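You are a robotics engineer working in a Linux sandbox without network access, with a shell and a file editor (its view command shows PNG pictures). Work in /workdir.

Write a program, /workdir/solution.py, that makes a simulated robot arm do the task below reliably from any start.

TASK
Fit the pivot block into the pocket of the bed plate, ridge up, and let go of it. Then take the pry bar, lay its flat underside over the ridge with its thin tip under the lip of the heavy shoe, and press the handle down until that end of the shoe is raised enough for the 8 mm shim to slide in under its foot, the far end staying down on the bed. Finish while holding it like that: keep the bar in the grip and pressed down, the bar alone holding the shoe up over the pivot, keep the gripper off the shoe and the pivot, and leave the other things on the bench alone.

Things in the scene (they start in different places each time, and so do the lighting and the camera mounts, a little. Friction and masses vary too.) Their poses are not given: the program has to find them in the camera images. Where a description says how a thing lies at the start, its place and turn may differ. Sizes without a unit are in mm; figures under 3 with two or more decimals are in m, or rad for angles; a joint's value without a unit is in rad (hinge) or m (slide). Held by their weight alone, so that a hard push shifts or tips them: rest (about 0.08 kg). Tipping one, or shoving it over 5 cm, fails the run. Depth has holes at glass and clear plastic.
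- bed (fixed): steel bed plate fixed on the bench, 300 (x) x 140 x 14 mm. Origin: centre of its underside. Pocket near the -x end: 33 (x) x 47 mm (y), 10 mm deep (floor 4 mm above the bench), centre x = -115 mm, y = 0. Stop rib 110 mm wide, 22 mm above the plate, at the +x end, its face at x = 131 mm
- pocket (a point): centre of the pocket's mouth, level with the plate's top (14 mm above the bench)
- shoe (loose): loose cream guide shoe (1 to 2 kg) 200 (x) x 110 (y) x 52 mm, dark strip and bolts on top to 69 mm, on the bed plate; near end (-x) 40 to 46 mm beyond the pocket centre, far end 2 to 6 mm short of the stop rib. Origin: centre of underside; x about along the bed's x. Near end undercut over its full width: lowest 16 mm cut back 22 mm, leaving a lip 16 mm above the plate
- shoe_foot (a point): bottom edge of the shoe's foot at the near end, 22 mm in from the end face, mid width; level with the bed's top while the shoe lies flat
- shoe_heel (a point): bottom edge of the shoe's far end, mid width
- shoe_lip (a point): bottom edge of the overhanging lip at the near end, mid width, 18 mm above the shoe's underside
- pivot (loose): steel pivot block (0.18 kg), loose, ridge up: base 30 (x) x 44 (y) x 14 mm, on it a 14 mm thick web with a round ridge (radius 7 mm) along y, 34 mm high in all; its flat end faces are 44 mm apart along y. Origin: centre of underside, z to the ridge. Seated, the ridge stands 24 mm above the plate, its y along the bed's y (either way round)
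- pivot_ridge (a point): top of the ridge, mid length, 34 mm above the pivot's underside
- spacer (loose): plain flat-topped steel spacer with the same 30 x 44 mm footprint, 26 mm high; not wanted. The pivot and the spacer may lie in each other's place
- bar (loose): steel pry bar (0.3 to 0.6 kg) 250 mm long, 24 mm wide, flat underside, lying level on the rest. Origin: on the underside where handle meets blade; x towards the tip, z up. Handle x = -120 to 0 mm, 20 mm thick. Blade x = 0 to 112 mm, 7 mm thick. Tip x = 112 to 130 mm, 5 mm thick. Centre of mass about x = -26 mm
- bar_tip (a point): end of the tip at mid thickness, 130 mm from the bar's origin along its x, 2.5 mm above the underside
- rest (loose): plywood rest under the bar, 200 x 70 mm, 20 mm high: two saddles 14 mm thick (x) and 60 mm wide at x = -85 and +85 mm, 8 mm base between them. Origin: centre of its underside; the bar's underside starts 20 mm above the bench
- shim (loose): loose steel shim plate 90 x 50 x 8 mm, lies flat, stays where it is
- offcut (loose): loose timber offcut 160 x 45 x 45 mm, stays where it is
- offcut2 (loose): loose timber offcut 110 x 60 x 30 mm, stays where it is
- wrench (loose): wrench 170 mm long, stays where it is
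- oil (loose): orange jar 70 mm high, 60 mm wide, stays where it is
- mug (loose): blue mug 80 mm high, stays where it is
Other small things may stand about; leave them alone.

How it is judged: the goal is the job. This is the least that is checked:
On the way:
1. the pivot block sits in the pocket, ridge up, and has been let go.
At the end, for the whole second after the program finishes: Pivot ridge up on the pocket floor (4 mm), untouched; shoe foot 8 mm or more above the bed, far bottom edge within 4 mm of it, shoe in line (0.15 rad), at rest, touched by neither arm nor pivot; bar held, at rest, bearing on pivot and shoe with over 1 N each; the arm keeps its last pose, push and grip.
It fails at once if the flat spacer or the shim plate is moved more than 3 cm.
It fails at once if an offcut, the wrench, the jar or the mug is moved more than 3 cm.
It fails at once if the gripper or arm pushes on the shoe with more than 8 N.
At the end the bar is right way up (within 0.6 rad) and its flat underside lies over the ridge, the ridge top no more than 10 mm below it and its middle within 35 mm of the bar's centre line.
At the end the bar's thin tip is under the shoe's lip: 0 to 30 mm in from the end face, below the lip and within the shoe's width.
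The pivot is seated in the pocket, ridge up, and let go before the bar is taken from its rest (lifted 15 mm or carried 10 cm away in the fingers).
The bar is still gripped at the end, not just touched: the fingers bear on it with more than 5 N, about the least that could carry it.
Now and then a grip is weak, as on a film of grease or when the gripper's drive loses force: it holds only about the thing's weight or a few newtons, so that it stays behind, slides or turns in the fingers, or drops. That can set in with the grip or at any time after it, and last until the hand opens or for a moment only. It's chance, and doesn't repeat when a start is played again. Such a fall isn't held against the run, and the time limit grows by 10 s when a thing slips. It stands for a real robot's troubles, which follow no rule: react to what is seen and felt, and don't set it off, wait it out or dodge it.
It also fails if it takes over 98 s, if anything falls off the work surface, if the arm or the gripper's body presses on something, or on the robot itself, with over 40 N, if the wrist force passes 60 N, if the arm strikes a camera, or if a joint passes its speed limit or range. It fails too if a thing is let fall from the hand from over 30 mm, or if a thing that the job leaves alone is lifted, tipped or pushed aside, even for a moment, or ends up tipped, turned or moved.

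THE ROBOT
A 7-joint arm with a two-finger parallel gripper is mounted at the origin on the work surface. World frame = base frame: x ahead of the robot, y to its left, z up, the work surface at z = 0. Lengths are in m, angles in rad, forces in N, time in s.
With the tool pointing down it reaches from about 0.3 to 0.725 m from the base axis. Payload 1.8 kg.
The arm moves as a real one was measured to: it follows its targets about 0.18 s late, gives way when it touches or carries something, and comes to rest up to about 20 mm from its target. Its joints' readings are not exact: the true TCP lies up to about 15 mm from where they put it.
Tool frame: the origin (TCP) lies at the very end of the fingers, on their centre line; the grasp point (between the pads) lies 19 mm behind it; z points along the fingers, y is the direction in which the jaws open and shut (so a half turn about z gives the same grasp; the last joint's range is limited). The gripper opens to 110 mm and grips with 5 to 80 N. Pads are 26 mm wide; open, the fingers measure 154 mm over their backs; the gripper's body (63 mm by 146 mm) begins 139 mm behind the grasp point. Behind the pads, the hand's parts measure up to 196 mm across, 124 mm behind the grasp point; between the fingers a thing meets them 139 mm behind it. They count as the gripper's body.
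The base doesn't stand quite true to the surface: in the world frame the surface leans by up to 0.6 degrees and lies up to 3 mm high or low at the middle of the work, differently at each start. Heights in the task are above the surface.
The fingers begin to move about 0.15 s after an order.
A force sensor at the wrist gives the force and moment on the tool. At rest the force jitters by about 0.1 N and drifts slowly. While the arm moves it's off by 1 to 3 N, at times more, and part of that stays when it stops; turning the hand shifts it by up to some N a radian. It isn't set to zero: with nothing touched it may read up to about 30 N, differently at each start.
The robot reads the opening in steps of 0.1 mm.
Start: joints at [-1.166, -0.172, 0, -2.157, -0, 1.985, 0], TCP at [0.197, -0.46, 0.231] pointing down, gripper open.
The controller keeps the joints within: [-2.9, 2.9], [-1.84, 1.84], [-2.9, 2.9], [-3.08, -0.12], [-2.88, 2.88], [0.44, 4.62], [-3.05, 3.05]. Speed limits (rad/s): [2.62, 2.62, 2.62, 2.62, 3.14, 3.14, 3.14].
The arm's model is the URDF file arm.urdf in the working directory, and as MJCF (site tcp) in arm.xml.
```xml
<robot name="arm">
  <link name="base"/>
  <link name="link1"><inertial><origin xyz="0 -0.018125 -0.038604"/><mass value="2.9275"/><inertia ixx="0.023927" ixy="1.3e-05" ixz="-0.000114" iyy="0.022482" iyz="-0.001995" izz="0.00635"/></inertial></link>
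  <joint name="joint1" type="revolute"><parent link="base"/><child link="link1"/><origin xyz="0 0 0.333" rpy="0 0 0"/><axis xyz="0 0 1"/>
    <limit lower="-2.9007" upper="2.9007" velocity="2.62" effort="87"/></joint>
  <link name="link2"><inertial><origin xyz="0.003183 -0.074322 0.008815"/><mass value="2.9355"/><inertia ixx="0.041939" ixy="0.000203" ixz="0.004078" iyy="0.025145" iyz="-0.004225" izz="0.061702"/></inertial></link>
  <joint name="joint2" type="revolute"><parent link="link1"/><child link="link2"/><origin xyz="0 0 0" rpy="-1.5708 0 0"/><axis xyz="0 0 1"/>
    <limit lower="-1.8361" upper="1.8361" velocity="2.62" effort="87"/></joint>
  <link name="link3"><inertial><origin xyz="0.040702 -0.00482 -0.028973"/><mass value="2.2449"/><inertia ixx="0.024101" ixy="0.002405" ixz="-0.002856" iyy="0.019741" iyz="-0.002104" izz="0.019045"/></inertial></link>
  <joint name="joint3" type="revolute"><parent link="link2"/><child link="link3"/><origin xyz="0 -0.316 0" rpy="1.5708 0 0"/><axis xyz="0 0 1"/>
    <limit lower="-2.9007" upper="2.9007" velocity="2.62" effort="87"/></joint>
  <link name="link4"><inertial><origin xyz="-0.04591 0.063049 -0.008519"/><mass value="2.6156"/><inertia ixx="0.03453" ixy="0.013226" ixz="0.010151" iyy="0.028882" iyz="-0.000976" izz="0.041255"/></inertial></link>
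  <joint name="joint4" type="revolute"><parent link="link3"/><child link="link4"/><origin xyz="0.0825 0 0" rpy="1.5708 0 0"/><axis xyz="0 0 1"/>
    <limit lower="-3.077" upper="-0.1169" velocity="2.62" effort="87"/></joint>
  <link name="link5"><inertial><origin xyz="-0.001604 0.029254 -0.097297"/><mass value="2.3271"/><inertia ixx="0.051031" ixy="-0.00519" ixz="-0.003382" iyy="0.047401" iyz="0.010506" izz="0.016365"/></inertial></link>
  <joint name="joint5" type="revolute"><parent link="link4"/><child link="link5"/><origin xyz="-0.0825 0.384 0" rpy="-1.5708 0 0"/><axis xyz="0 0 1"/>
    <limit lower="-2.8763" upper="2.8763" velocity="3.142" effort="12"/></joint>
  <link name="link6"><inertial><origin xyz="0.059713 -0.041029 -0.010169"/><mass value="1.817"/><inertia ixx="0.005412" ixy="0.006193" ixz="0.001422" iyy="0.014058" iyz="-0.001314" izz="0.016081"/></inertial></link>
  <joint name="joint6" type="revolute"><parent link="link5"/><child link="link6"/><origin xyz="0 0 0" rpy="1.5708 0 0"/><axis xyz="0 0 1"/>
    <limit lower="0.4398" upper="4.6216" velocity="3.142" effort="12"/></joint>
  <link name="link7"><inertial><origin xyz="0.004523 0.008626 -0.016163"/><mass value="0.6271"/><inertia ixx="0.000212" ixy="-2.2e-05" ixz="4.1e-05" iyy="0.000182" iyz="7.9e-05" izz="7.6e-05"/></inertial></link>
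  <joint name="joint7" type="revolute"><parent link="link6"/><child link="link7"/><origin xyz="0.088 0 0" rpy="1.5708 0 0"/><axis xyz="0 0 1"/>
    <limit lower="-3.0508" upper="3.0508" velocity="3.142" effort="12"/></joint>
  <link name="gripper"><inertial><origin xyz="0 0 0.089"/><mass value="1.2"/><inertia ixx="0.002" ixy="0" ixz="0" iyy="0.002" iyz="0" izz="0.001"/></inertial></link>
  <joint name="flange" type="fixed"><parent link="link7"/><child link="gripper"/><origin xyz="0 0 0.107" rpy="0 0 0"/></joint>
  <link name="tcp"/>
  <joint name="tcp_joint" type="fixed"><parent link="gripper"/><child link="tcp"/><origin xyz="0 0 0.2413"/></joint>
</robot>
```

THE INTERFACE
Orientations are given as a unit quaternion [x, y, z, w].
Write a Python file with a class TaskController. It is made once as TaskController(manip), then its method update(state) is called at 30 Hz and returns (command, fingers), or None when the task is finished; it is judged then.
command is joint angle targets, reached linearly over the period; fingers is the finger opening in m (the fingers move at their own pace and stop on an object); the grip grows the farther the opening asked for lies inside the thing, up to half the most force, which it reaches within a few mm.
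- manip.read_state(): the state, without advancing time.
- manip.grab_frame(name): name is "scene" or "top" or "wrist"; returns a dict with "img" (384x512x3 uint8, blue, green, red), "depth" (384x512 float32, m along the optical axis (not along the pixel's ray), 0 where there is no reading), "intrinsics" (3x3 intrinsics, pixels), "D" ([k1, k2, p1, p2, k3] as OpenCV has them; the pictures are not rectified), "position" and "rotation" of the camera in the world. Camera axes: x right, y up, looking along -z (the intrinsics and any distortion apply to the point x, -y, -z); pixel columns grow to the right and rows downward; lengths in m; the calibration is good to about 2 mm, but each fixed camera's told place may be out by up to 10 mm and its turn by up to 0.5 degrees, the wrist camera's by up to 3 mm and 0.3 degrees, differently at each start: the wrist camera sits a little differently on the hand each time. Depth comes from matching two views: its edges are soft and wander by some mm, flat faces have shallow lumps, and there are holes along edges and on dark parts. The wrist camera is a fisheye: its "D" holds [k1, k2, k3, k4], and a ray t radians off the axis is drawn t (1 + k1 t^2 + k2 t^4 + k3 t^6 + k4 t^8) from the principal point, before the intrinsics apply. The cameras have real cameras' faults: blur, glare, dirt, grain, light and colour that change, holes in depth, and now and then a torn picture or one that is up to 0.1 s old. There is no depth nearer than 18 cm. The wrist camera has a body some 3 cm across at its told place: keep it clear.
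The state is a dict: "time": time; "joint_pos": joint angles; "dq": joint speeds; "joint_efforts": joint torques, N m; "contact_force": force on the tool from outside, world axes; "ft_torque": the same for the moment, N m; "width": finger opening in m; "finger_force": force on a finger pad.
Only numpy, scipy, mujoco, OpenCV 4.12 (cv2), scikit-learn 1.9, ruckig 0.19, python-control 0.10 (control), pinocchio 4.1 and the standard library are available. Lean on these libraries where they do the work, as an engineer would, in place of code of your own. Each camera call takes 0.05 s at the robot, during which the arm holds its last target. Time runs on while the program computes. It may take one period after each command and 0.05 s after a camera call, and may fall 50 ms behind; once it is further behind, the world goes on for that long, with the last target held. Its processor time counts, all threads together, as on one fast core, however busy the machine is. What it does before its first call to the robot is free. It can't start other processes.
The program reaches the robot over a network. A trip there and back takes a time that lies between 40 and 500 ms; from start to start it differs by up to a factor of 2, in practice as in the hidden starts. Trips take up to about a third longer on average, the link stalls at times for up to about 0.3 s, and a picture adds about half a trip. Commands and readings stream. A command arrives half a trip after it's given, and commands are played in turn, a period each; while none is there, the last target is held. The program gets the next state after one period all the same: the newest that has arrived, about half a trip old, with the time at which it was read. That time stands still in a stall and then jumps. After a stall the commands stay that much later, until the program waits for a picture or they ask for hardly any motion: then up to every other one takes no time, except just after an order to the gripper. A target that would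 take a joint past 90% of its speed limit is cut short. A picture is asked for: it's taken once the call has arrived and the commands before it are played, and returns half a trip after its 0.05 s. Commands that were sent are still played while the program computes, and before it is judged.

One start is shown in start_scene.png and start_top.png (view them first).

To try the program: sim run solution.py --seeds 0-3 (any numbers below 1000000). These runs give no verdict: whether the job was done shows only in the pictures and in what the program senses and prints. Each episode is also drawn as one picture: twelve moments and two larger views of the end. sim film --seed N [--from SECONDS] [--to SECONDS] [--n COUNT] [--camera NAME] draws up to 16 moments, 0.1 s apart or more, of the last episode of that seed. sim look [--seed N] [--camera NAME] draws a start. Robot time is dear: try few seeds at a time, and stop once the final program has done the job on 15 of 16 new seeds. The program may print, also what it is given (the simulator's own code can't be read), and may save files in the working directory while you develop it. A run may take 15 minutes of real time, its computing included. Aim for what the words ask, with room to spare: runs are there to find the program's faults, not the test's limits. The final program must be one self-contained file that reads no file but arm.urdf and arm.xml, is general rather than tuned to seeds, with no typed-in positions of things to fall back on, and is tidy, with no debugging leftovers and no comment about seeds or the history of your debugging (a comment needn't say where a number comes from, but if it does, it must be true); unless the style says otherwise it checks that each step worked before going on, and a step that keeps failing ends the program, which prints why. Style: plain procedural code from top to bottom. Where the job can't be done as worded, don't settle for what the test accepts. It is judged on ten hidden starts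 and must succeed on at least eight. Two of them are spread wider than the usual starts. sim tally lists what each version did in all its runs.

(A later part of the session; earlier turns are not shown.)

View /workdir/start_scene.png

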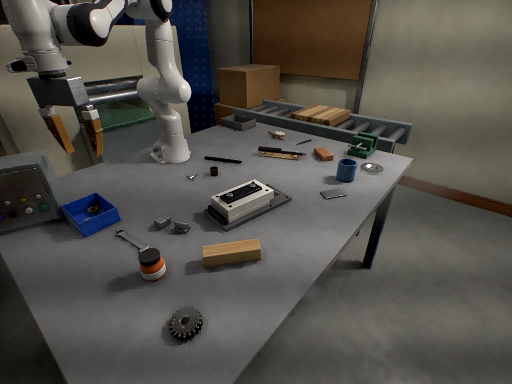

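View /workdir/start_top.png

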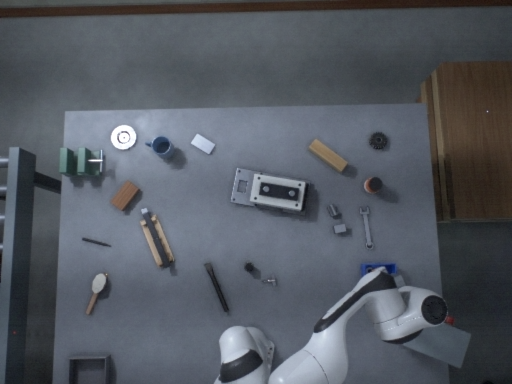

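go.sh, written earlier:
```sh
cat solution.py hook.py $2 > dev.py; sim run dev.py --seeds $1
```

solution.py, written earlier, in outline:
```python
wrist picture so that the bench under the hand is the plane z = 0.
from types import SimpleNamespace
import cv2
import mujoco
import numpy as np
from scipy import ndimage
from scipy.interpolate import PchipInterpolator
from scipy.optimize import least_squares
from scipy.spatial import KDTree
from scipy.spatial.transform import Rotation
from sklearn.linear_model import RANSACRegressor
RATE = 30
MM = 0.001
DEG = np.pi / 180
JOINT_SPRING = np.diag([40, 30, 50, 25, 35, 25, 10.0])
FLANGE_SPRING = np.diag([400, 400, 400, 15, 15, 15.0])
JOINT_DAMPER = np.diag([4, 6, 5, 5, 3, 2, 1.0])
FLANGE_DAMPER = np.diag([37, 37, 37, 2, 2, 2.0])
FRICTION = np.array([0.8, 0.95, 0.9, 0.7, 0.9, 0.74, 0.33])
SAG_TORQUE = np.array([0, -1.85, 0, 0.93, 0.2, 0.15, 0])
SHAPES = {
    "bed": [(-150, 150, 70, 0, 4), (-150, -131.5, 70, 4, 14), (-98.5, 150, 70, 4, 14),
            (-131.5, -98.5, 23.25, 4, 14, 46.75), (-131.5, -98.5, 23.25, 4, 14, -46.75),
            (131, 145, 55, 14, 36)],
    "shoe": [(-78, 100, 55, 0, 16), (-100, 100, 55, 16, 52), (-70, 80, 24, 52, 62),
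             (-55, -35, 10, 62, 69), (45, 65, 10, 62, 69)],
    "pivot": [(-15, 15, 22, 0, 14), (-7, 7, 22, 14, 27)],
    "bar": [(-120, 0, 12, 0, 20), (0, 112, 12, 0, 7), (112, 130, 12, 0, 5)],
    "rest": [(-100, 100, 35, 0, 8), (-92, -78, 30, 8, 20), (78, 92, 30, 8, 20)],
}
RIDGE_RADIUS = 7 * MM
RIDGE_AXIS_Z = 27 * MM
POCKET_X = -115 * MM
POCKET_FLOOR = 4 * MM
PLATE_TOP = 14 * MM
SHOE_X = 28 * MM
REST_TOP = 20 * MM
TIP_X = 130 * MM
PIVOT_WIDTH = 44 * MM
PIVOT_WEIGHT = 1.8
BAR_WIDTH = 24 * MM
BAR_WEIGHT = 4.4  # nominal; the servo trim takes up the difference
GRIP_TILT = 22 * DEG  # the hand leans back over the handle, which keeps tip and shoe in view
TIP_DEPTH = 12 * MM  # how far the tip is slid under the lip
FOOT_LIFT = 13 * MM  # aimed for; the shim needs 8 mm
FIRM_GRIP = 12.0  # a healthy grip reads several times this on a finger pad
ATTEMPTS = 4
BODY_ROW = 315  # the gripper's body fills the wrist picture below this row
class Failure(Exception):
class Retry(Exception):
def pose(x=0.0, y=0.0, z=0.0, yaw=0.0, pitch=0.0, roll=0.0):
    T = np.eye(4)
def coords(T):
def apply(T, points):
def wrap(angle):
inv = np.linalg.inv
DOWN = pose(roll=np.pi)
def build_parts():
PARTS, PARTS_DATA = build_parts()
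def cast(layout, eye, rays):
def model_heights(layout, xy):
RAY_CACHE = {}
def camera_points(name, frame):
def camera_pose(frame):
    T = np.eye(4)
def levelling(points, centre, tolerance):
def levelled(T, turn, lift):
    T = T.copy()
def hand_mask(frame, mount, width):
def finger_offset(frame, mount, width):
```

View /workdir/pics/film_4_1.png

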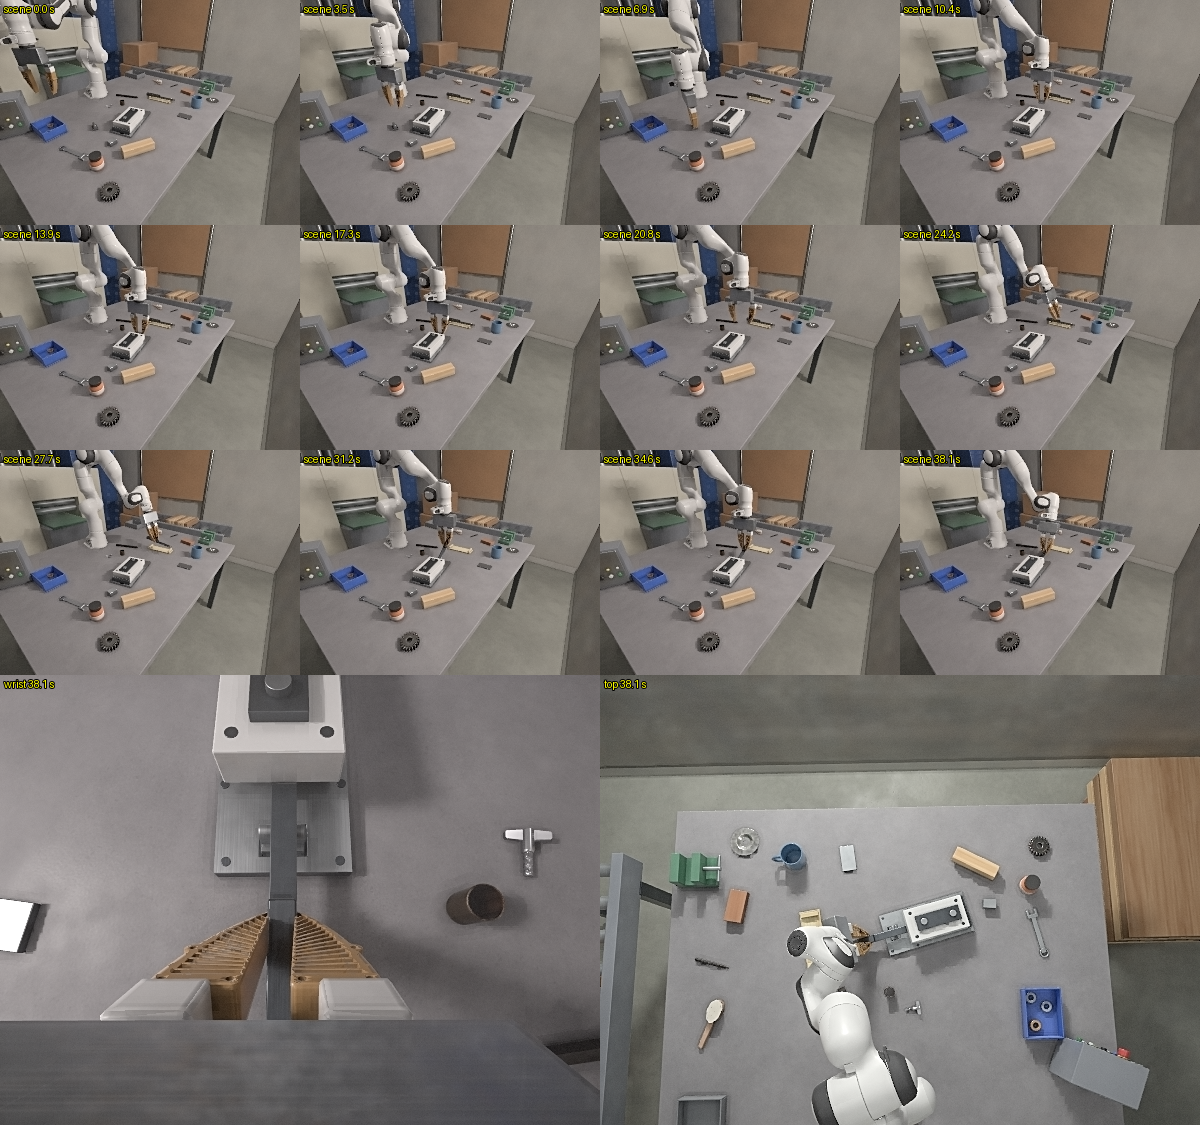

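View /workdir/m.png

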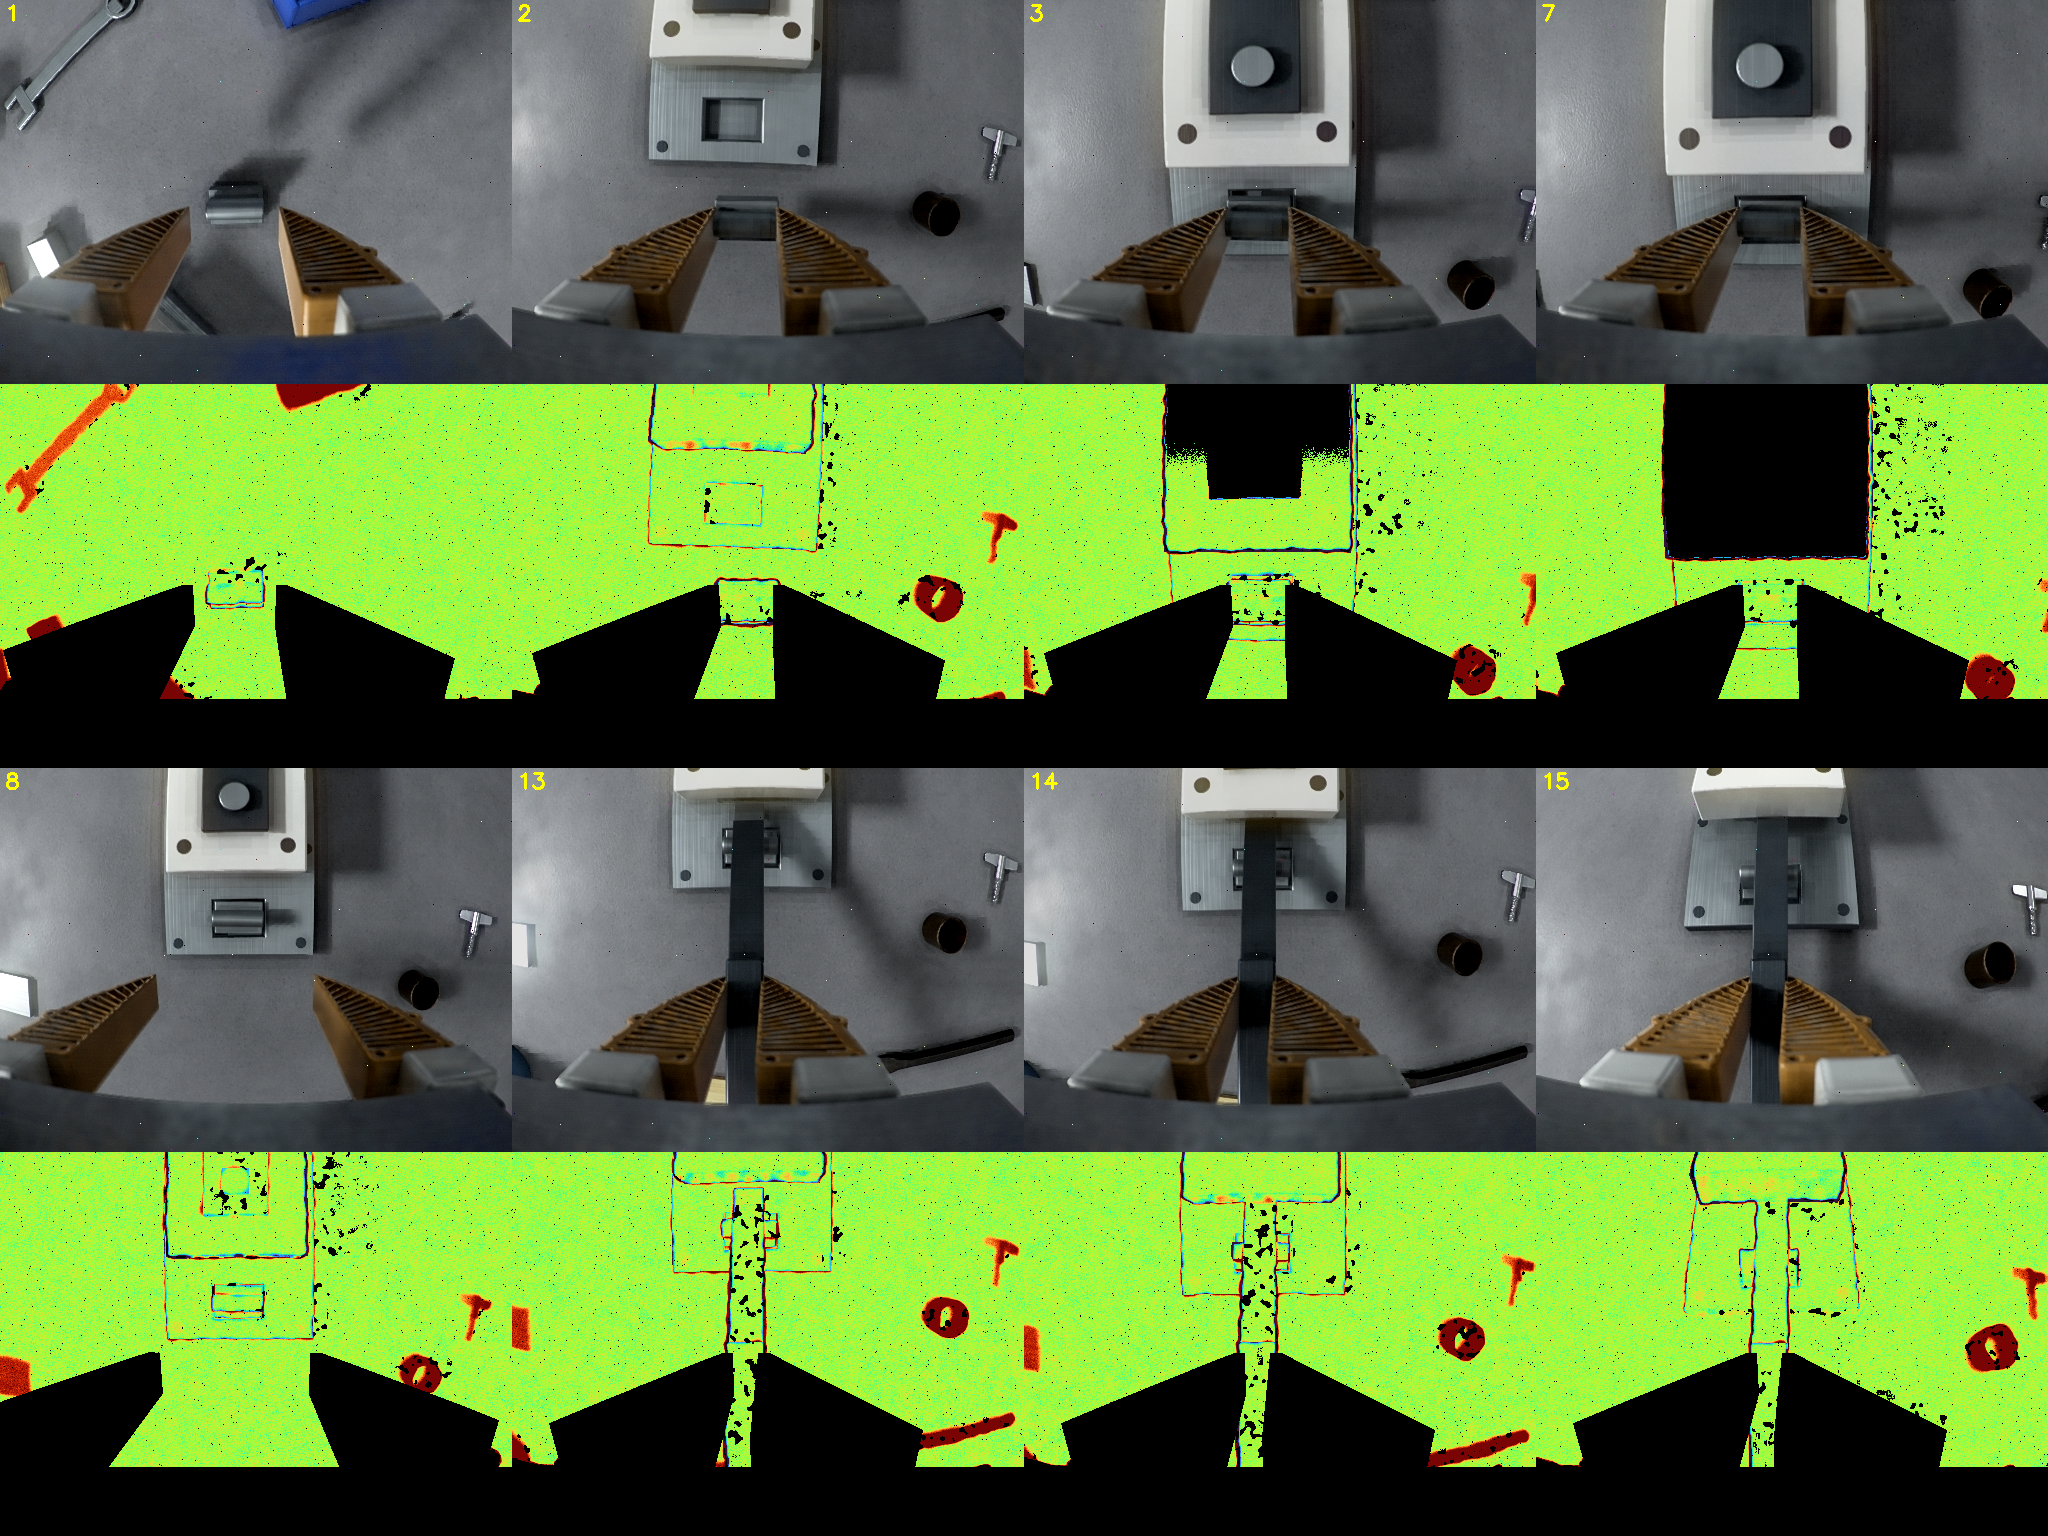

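```bash
cd /workdir; time sh go.sh 2-5 > o.txt; grep -v "fit \[" o.txt
```

```text
seed 2: ran (31.39 s, 1.69 s of it while the program computed)
  peaks (forces smoothed over 0.04 s; joint_speed as a share of its limit): {'wrist_N': 8.75, 'joint_speed': 0.41}
  printed:
          look 0 t=3.0 referr [0.2 0.6 0.4] F [ -0.6  -3.3 -10.5] ff 0 w 110.0
          look 1 t=5.2 referr [ 0.3  0.4 -0. ] F [ -0.3  -3.1 -10.7] ff 0 w 62.0
      7.1 s  pivot picked up
          look 2 t=12.1 referr [-1.5  0.1 -0.4] F [ -0.2  -2.8 -12.3] ff 40 w 41.5
          look 3 t=14.1 referr [ 2.2 -1.  -1.4] F [ -0.1  -2.9 -12.4] ff 40 w 41.5
     14.1 s  over the pocket, off by [2. 3.] mm
          look 4 t=15.4 referr [-0.1 -1.  -0.3] F [ -0.4  -2.7 -12.2] ff 40 w 41.5
     15.4 s  over the pocket, off by [-0.3 -0.3] mm
          look 5 t=17.2 referr [-1.1 -0.   5.9] F [  2.2  -2.6 -12.3] ff 40 w 41.5
     17.2 s  the pivot is caught on the rim; feeling for the pocket
          look 6 t=22.0 referr [-1.1  0.3 -0.3] F [-0.  -3.1 -9.9] ff 40 w 41.5
          look 7 t=23.9 referr [-1.7  1.3  0.9] F [ -0.5  -3.1 -10.6] ff 0 w 110.0
     23.9 s  pivot seated and let go, [ 0.7 -2.7 -0.1] mm from the pocket's middle
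          look 8 t=26.1 referr [ 1.5  0.2 -0.2] F [ -0.3  -2.8 -10.6] ff 0 w 110.0
          look 9 t=27.7 referr [ 1.  -0.5  0.1] F [ -0.2  -3.4 -10.5] ff 0 w 48.0
          look 10 t=28.8 referr [-0.4  0.5  1. ] F [ -0.3  -2.9 -10.4] ff 0 w 48.0
     29.9 s  bar picked up
     29.9 s  giving up: it left the fingers
    data/run_314052.pkl
seed 3: ran (38.8 s, 2.2 s of it while the program computed)
  peaks (forces smoothed over 0.04 s; joint_speed as a share of its limit): {'wrist_N': 7.34, 'joint_speed': 0.63}
  printed:
          look 0 t=3.5 referr [-0.3  1.2  0.3] F [ 3.4 -0.2  0.3] ff 0 w 110.0
          look 1 t=6.3 referr [ 1.1 -0.1  0.4] F [ 3.3 -0.1  0.2] ff 0 w 62.0
      8.3 s  pivot picked up
          look 2 t=13.7 referr [-1.2 -0.6  0.2] F [ 3.6  0.1 -1.8] ff 40 w 41.3
          look 3 t=15.6 referr [ 0.5 -1.  -0.2] F [ 3.5 -0.2 -1.8] ff 40 w 41.3
     15.6 s  over the pocket, off by [1.  1.7] mm
          look 4 t=16.9 referr [ 0.7 -0.  -0.1] F [ 3.4 -0.2 -1.7] ff 40 w 41.3
     16.9 s  over the pocket, off by [0.3 0.7] mm
          look 5 t=18.8 referr [ 0.  -0.6 -0.1] F [ 3.6 -0.1 -0. ] ff 40 w 41.3
          look 6 t=20.9 referr [-0.7 -0.2 -0.6] F [ 3.5 -0.3  0.2] ff 0 w 110.0
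     20.9 s  pivot seated and let go, [ 1.7 -2.  -0.1] mm from the pocket's middle
          look 7 t=23.1 referr [ 0.3 -1.4 -0.4] F [3.5 0.1 0. ] ff 0 w 110.0
          look 8 t=24.8 referr [ 0.5  1.1 -0.2] F [ 3.5 -0.1  0.2] ff 0 w 48.0
          look 9 t=26.0 referr [-0.   0.7 -1. ] F [ 3.2  0.1 -0.2] ff 0 w 48.0
     27.1 s  bar picked up
          look 10 t=30.4 referr [-0.8  0.1 -2. ] F [ 3.5  0.3 -4.7] ff 40 w 22.4
          look 11 t=31.8 referr [-0.7 -0.9 -0.8] F [ 3.5 -0.4 -5.1] ff 40 w 22.4
          look 12 t=33.6 referr [-0.2  0.6  1.3] F [ 3.5  0.2 -5. ] ff 40 w 22.4
     33.6 s  tip 12.5 mm under the lip
          look 13 t=37.2 referr [-0.4  1.3 -1.1] F [ 3.8 -0.4  0.8] ff 40 w 22.3
     37.2 s  foot 14.5 mm up, tip 14.5 mm in, bar 0.1 mm over the ridge, hand pressing 0.9 N, grip 40 N, w 4.9 pitch -1.5
     37.2 s  done: the bar holds the shoe up
    data/run_312641.pkl
seed 4: ran (42.99 s, 2.38 s of it while the program computed)
  peaks (forces smoothed over 0.04 s; joint_speed as a share of its limit): {'wrist_N': 12.39, 'joint_speed': 0.56}
  printed:
          look 0 t=3.1 referr [0.3 0.7 0.4] F [-8.6 -0.5 -2.6] ff 0 w 110.0
          look 1 t=5.4 referr [-0.7 -0.1 -0.5] F [-8.7 -0.2 -2.5] ff 0 w 62.0
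      7.3 s  pivot picked up
          look 2 t=12.9 referr [-1.  -0.6  0.1] F [-8.6 -0.7 -4.2] ff 40 w 41.4
          look 3 t=14.8 referr [ 2.2 -0.5 -1.3] F [-8.7 -0.4 -4.3] ff 40 w 41.4
     14.8 s  over the pocket, off by [0.1 2.4] mm
          look 4 t=16.0 referr [-0.2  0.3  0.4] F [-8.7 -0.8 -4.3] ff 40 w 41.4
     16.0 s  over the pocket, off by [-0.4 -0.3] mm
          look 5 t=18.0 referr [ 0.6 -0.5  9.2] F [-9.2 -0.8  2.2] ff 40 w 41.4
     18.0 s  the pivot is caught on the rim; feeling for the pocket
          look 6 t=22.7 referr [-1.  -0.1 -0.1] F [-8.4 -0.8 -1.7] ff 41 w 41.4
          look 7 t=24.7 referr [-1.6  0.6  0.4] F [-8.7 -0.3 -2.7] ff 0 w 110.0
     24.7 s  pivot seated and let go, [ 1.7  0.1 -0.2] mm from the pocket's middle
          look 8 t=27.1 referr [ 1.6 -0.5 -0.4] F [-8.4 -1.1 -2.5] ff 0 w 110.0
          look 9 t=28.6 referr [0.4 0.2 0.3] F [-8.6 -1.  -2.4] ff 0 w 48.0
          look 10 t=29.8 referr [-0.9  0.1  0.1] F [-8.6 -0.8 -2.6] ff 0 w 48.0
     30.9 s  bar picked up
          look 11 t=34.8 referr [ 0.2  2.  -0.3] F [-9.1 -0.6 -7.5] ff 40 w 22.4
          look 12 t=36.2 referr [-1.6 -2.4 -0.7] F [-8.6 -0.6 -7.2] ff 40 w 22.4
          look 13 t=38.0 referr [0.3 0.4 0.2] F [-8.5 -0.8 -7.4] ff 40 w 22.4
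     38.0 s  tip 12.3 mm under the lip
          look 14 t=41.4 referr [ 0.1 -1.8  0.5] F [-8.4 -1.9 -0.8] ff 40 w 22.1
     41.4 s  foot 13.7 mm up, tip 15.9 mm in, bar -0.3 mm over the ridge, hand pressing 1.8 N, grip 40 N, w 4.5 pitch -1.1
     41.4 s  done: the bar holds the shoe up
    data/run_314043.pkl
seed 5: ran (40.38 s, 2.42 s of it while the program computed)
  peaks (forces smoothed over 0.04 s; joint_speed as a share of its limit): {'wrist_N': 6.37, 'joint_speed': 0.68}
  printed:
          look 0 t=3.2 referr [-0.4  0.1  1.2] F [ 2.  -8.8 -1.6] ff 0 w 110.0
          look 1 t=6.3 referr [1.2 0.4 0.1] F [ 1.9 -8.7 -1.6] ff 0 w 62.0
      8.1 s  pivot picked up
          look 2 t=14.1 referr [-1.5 -0.7 -0.6] F [ 1.6 -8.7 -3.5] ff 40 w 41.4
          look 3 t=16.1 referr [ 1.  -0.2 -0.2] F [ 1.8 -8.7 -3.3] ff 40 w 41.4
     16.1 s  over the pocket, off by [1.1 1.4] mm
          look 4 t=17.4 referr [ 0.5 -0.4 -0.4] F [ 1.8 -8.7 -3.4] ff 40 w 41.4
     17.4 s  over the pocket, off by [0.7 1.2] mm
          look 5 t=18.7 referr [ 0.3  0.1 -0.4] F [ 1.8 -9.  -3.6] ff 40 w 41.4
     18.7 s  over the pocket, off by [0.  0.4] mm
          look 6 t=20.8 referr [-0.4 -0.3 -0.3] F [ 2.  -8.9 -2.3] ff 40 w 41.4
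          look 7 t=22.8 referr [-0.9 -0.2 -0.8] F [ 1.9 -8.5 -1.7] ff 0 w 110.0
     22.8 s  pivot seated and let go, [ 0.6 -0.6 -0.3] mm from the pocket's middle
          look 8 t=24.8 referr [ 0.3 -1.   0.7] F [ 1.8 -9.3 -1.9] ff 0 w 110.0
          look 9 t=26.3 referr [ 0.9  0.2 -0.1] F [ 1.5 -9.  -1.8] ff 0 w 48.0
          look 10 t=27.4 referr [0.1 0.1 0.8] F [ 1.5 -8.9 -1.8] ff 0 w 48.0
     28.6 s  bar picked up
          look 11 t=32.2 referr [-0.1  0.5 -0.5] F [ 2.  -9.  -6.1] ff 40 w 21.8
          look 12 t=33.6 referr [-0.9 -1.  -0.1] F [ 1.7 -8.7 -5.9] ff 40 w 21.8
          look 13 t=35.4 referr [ 0.7  1.2 -0. ] F [ 1.6 -8.5 -6. ] ff 40 w 21.8
     35.4 s  tip 11.9 mm under the lip
          look 14 t=38.8 referr [ 0.2 -0.3 -0.4] F [  1.6 -10.1  -1.1] ff 40 w 21.8
     38.8 s  foot 13.8 mm up, tip 16.4 mm in, bar -0.5 mm over the ridge, hand pressing 0.7 N, grip 40 N, w 4.1 pitch -1.5
     38.8 s  done: the bar holds the shoe up
    data/run_314474.pkl
seed 2 drawn, picture: /workdir/pics/film_8_2.png
seed 3 drawn, picture: /workdir/pics/film_8_3.png
seed 4 drawn, picture: /workdir/pics/film_8_4.png
seed 5 drawn, picture: /workdir/pics/film_8_5.png
4 run

real	1m6.496s
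user	0m0.034s
sys	0m0.008s
```

```bash
cd /workdir; grep -A28 "^seed 2: ran" o.txt | grep -v peaks; cat > t2.py <<'E'
import sys,pickle,glob
from solution import *
np.set_printoptions(precision=2,suppress=True,linewidth=200)
log,fr,top=pickle.load(open('data/run_314052.pkl','rb'))
for st,r,q in log[-70::2]: print(round(st['time'],2),round(st['width'],4),round(st['finger_force'],1),st['contact_force'],(kinematics(st['joint_pos'])[0][:3,3]*1e3),round(r[1],4))
ims=[]
for fn,I in (('314052',[2,3,4,5,6,7]),('314043',[2,3,4,5,6,7]),('312641',[2,3,4,5,5,6])):
  log,fr,top=pickle.load(open(f'data/run_{fn}.pkl','rb')); row=[]
  for i in I:
    f=fr[i]; F=f['frame']; v=wrist_view(F,f['tool'],f['mount'],f['width']); lay={}
    for n,l,a in f['fits']: lay.update(l)
    def proj(P):
        return cv2.fisheye.projectPoints((apply(inv(v.tool@f['mount']),P)*[1,-1,-1])[None],np.zeros(3),np.zeros(3),np.array(F['intrinsics']),np.array(F['D']))[0][0]
    c=F['img']; c=np.clip(c*(110/c[:200].mean()),0,255).astype('u1'); c=cv2.resize(c,None,fx=3,fy=3,interpolation=cv2.INTER_CUBIC)
    def rect(T,x0,x1,h,z,col):
        C=np.array([[x0,-h,z],[x1,-h,z],[x1,h,z],[x0,h,z],[x0,-h,z]])*MM
        for p in proj(apply(T,np.linspace(C[:-1],C[1:],9).reshape(-1,3))): cv2.circle(c,tuple(((p+.5)*3-.5).round().astype(int).tolist()),1,col,-1)
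    rect(lay['bed'],-131.5,-98.5,23.5,14,(0,0,255)); rect(lay['bed'],-150,-60,70,14,(0,0,255)); rect(lay['pivot'],-15,15,22,14,(0,255,0))
    u,w=(proj(apply(lay['bed'],[[POCKET_X,0,.014]]))[0]*3).astype(int); row.append(cv2.getRectSubPix(c,(330,330),(float(u),float(w))))
  ims.append(np.hstack(row))
cv2.imwrite('m.png',np.vstack(ims))
E
python t2.py
```

View /workdir/m.png

```text
seed 2: ran (31.39 s, 1.69 s of it while the program computed)
  printed:
          look 0 t=3.0 referr [0.2 0.6 0.4] F [ -0.6  -3.3 -10.5] ff 0 w 110.0
             fit ['pivot'] 0.78 [ 0.   0.3 -0.8] [1.  0.4 0.3]
          look 1 t=5.2 referr [ 0.3  0.4 -0. ] F [ -0.3  -3.1 -10.7] ff 0 w 62.0
             fit ['pivot'] 0.86 [0.2 0.5 0. ] [-1.4  0.   0. ]
      7.1 s  pivot picked up
          look 2 t=12.1 referr [-1.5  0.1 -0.4] F [ -0.2  -2.8 -12.3] ff 40 w 41.5
             fit ['pivot'] 0.86 [-1.2  0.   2.4] [-0.   3.1 -0. ]
             fit ['bed', 'shoe'] 0.95 [ 0.9 -3.   0. ] [-0.2  0.   0. ]
          look 3 t=14.1 referr [ 2.2 -1.  -1.4] F [ -0.1  -2.9 -12.4] ff 40 w 41.5
             fit ['pivot'] 0.89 [ 0.8  0.  -0.9] [ 0. -3. -0.]
             fit ['bed', 'shoe'] 0.93 [-0.8  0.2  0. ] [0.4 0.  0. ]
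     14.1 s  over the pocket, off by [2. 3.] mm
          look 4 t=15.4 referr [-0.1 -1.  -0.3] F [ -0.4  -2.7 -12.2] ff 40 w 41.5
             fit ['pivot'] 0.87 [-0.1  0.   0. ] [-0.   0.1  0. ]
             fit ['bed', 'shoe'] 0.91 [ 1.2 -1.   0. ] [-0.7  0.   0. ]
     15.4 s  over the pocket, off by [-0.3 -0.3] mm
          look 5 t=17.2 referr [-1.1 -0.   5.9] F [  2.2  -2.6 -12.3] ff 40 w 41.5
     17.2 s  the pivot is caught on the rim; feeling for the pocket
          look 6 t=22.0 referr [-1.1  0.3 -0.3] F [-0.  -3.1 -9.9] ff 40 w 41.5
             fit ['pivot'] 0.91 [ 0.6 -0.   0.5] [-0.  -1.7 -0. ]
          look 7 t=23.9 referr [-1.7  1.3  0.9] F [ -0.5  -3.1 -10.6] ff 0 w 110.0
             fit ['bed', 'shoe'] 0.93 [-0.1 -0.3  0. ] [0. 0. 0.]
             fit ['pivot'] 0.78 [ 0.7 -2.7 -0.1] [-0.4  3.4  0.1]
     23.9 s  pivot seated and let go, [ 0.7 -2.7 -0.1] mm from the pocket's middle
          look 8 t=26.1 referr [ 1.5  0.2 -0.2] F [ -0.3  -2.8 -10.6] ff 0 w 110.0
             fit ['bar'] 0.86 [-0.6  0.  -0.1] [-1.  -0.1  0.8]
27.02 0.048 0.0 [ -0.86  -1.8  -11.27] [514.31 306.92 102.74] 0.048
27.09 0.048 0.0 [ -0.7   -1.91 -12.25] [514.13 304.91  85.89] 0.048
27.16 0.048 0.0 [ -0.22  -2.52 -11.93] [514.15 303.42  72.82] 0.048
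27.22 0.048 0.0 [ -0.22  -2.66 -13.7 ] [514.42 302.53  64.26] 0.048
27.29 0.048 0.0 [ -1.06  -2.47 -13.02] [514.89 301.98  58.13] 0.048
27.34 0.048 0.0 [ -1.28  -2.54 -12.02] [515.32 301.78  57.03] 0.048
27.73 0.048 0.0 [ -0.31  -2.8  -10.47] [516.46 302.68  58.46] 0.048
27.82 0.048 0.0 [ -0.23  -2.97 -10.51] [516.46 302.68  58.46] 0.048
27.88 0.048 0.0 [ -0.58  -2.65 -10.3 ] [516.46 302.68  58.46] 0.048
27.93 0.048 0.0 [ -0.41  -2.91 -10.7 ] [516.47 302.68  58.46] 0.048
28.02 0.048 0.0 [  0.02  -2.04 -10.03] [516.22 303.65  58.13] 0.048
28.09 0.048 0.0 [-0.28 -3.35 -9.86] [515.66 303.76  57.06] 0.048
28.16 0.048 0.0 [-0.57 -3.3  -9.85] [514.42 305.22  54.23] 0.048
28.23 0.048 0.0 [ 0.36 -2.92 -9.  ] [513.46 306.98  49.49] 0.048
28.27 0.048 0.0 [-0.13 -2.31 -9.52] [513.08 307.44  45.6 ] 0.048
28.36 0.048 0.0 [-0.29 -3.13 -9.9 ] [512.59 307.47  35.64] 0.048
28.36 0.048 0.0 [-0.29 -3.13 -9.9 ] [512.59 307.47  35.64] 0.048
28.48 0.048 0.0 [  0.37  -2.32 -11.57] [511.9  307.47  25.19] 0.048
28.55 0.048 0.0 [ -0.63  -2.71 -11.3 ] [511.68 307.67  22.65] 0.048
28.87 0.048 0.0 [ -0.03  -3.13 -10.49] [512.8  308.44  23.72] 0.0411
28.94 0.048 0.0 [ -0.26  -2.95 -10.51] [512.8  308.44  23.72] 0.0342
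29.0 0.048 0.0 [ -0.28  -2.73 -10.38] [512.8  308.44  23.72] 0.0273
29.08 0.048 0.0 [ -0.29  -2.79 -10.32] [512.8  308.41  23.71] 0.0204
29.14 0.0466 0.0 [ -0.21  -3.38 -10.57] [512.81 308.24  23.7 ] 0.0135
29.2 0.0432 0.0 [ -0.44  -2.81 -10.37] [512.77 308.29  23.69] 0.01
29.25 0.0386 0.0 [ -0.34  -2.91 -10.35] [512.8  308.19  23.68] 0.01
29.32 0.0312 0.0 [ -0.29  -2.74 -10.67] [512.78 308.19  23.67] 0.01
29.42 0.0219 33.7 [ -1.39  -3.78 -10.99] [512.86 308.12  23.71] 0.01
29.48 0.0218 40.0 [ -0.44  -3.   -10.37] [512.88 308.16  23.72] 0.01
29.54 0.0218 40.0 [ -0.59  -2.3  -10.3 ] [512.88 308.1   23.71] 0.01
29.61 0.0219 24.5 [ -0.34  -2.76 -10.53] [512.88 308.14  23.71] 0.01
29.67 0.0224 19.6 [  0.09  -1.67 -11.98] [512.89 308.04  23.76] 0.01
29.74 0.0224 19.1 [ -0.43  -2.4  -14.1 ] [512.87 308.28  25.15] 0.01
29.82 0.0222 19.1 [ -0.9   -2.94 -15.32] [512.85 308.16  31.29] 0.01
29.88 0.0213 19.1 [ -0.97  -4.22 -12.85] [513.23 307.7   39.5 ] 0.01
Traceback (most recent call last):
  File "/workdir/t2.py", line 18, in <module>
    rect(lay['bed'],-131.5,-98.5,23.5,14,(0,0,255)); rect(lay['bed'],-150,-60,70,14,(0,0,255)); rect(lay['pivot'],-15,15,22,14,(0,255,0))
         ~~~^^^^^^^
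KeyError: 'bed'
```

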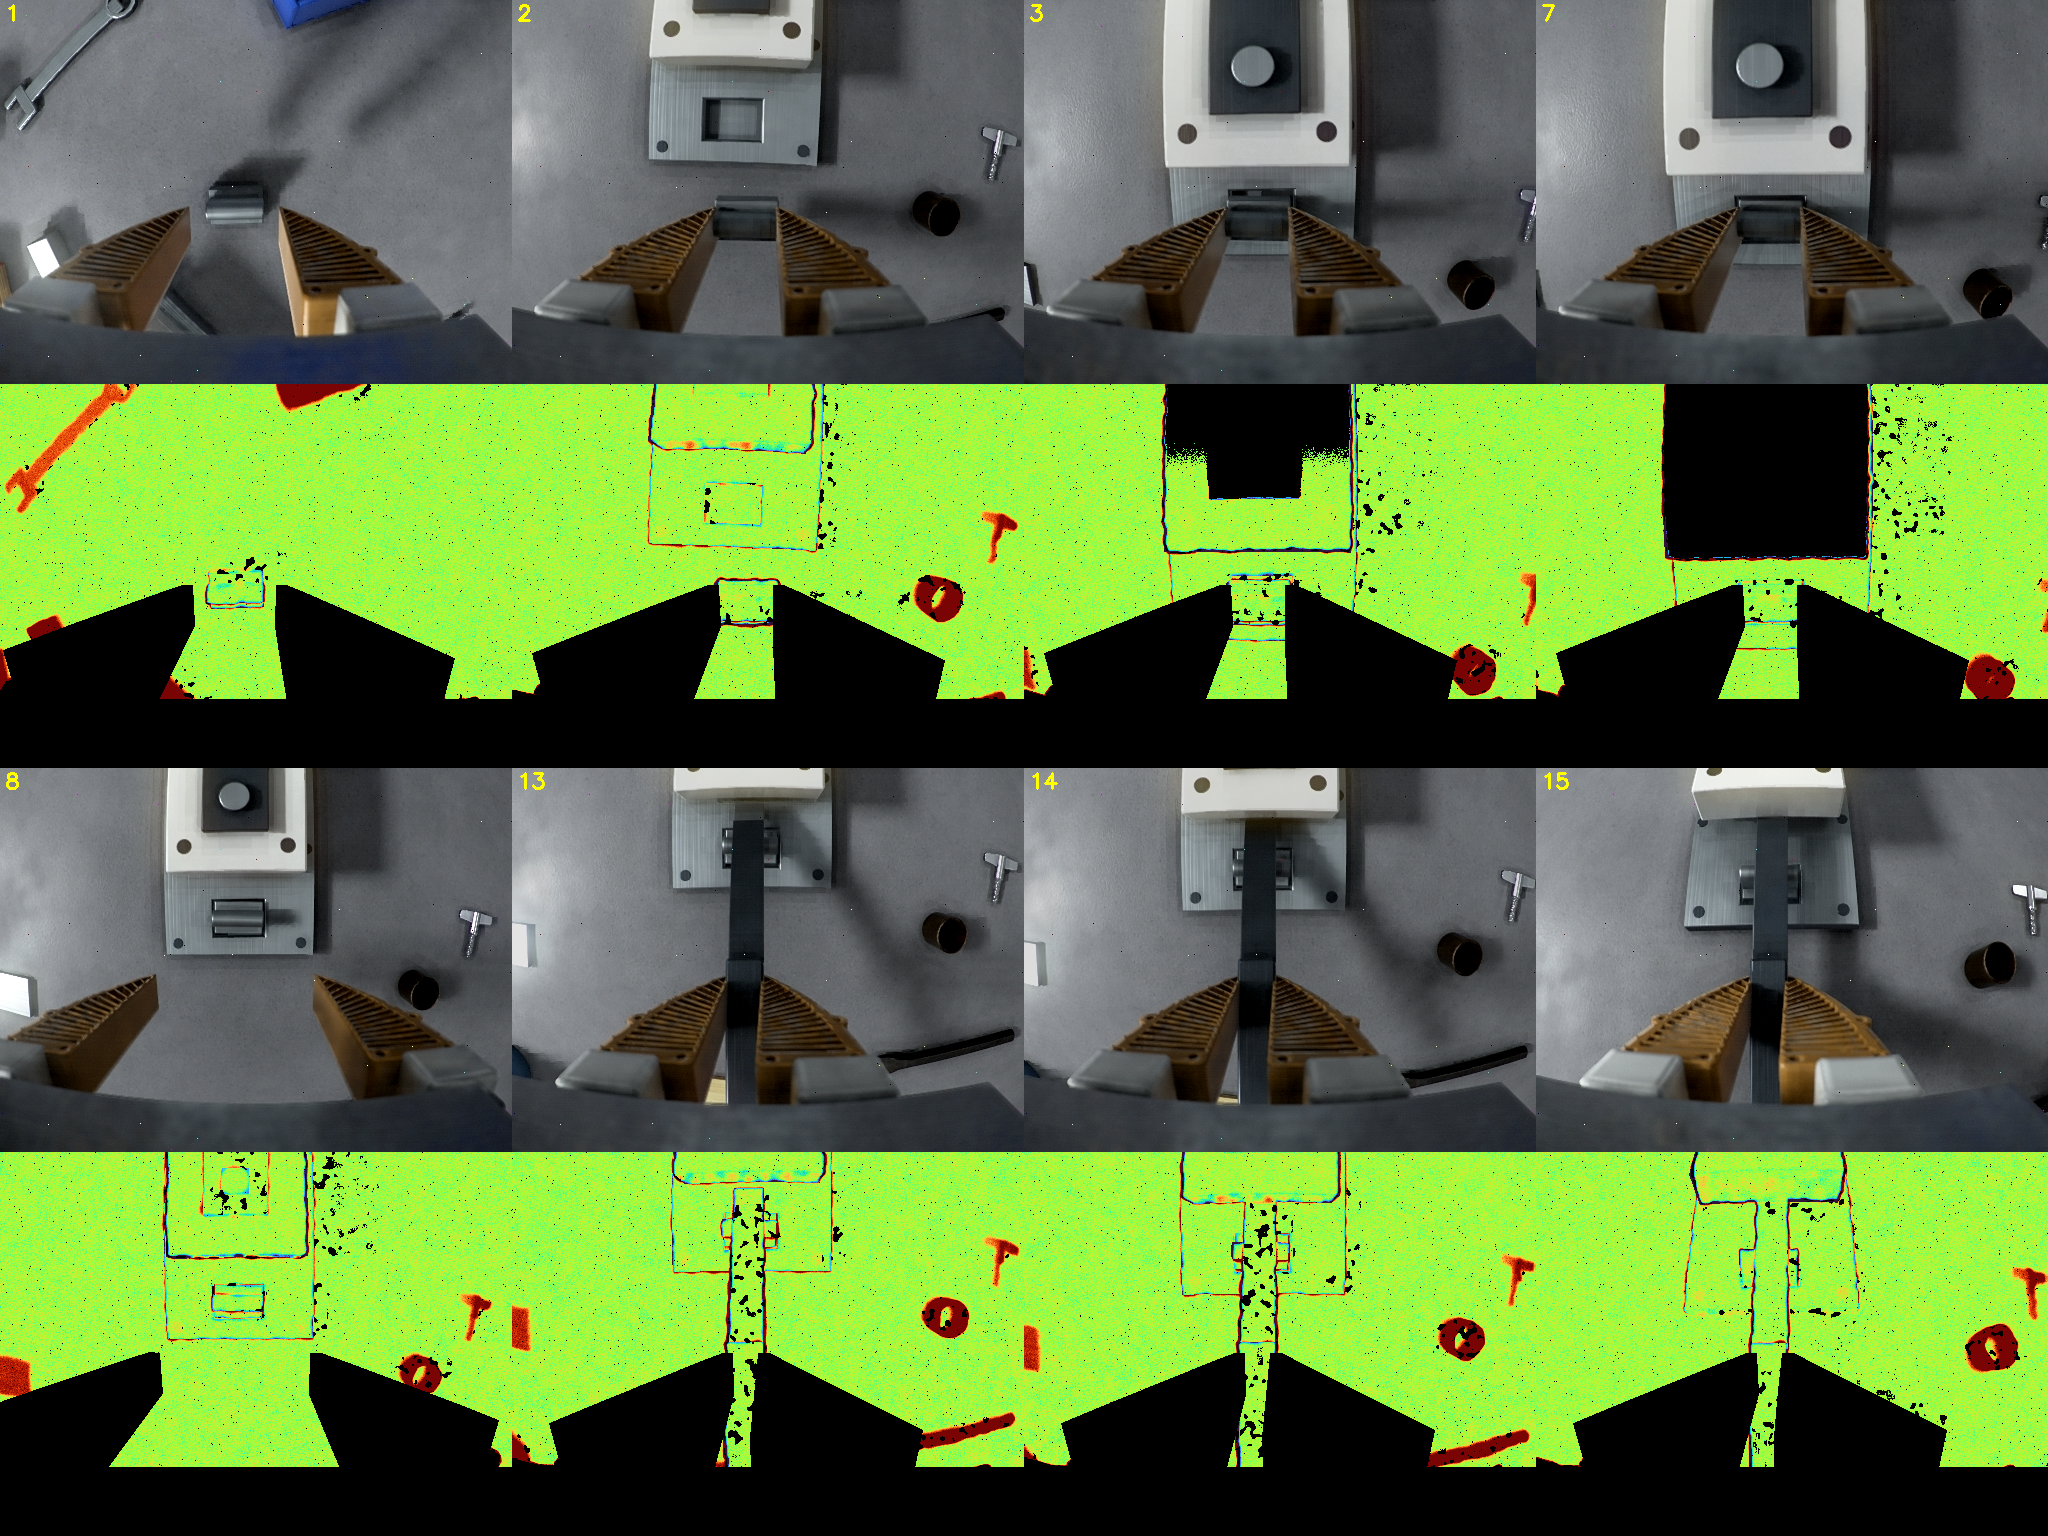

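```bash
cd /workdir; sed -i "s/; lay={}$//; s/; row=\[\]/; row=[]; lay={}/; /^for st,r,q/d" t2.py; python t2.py
```

View /workdir/m.png

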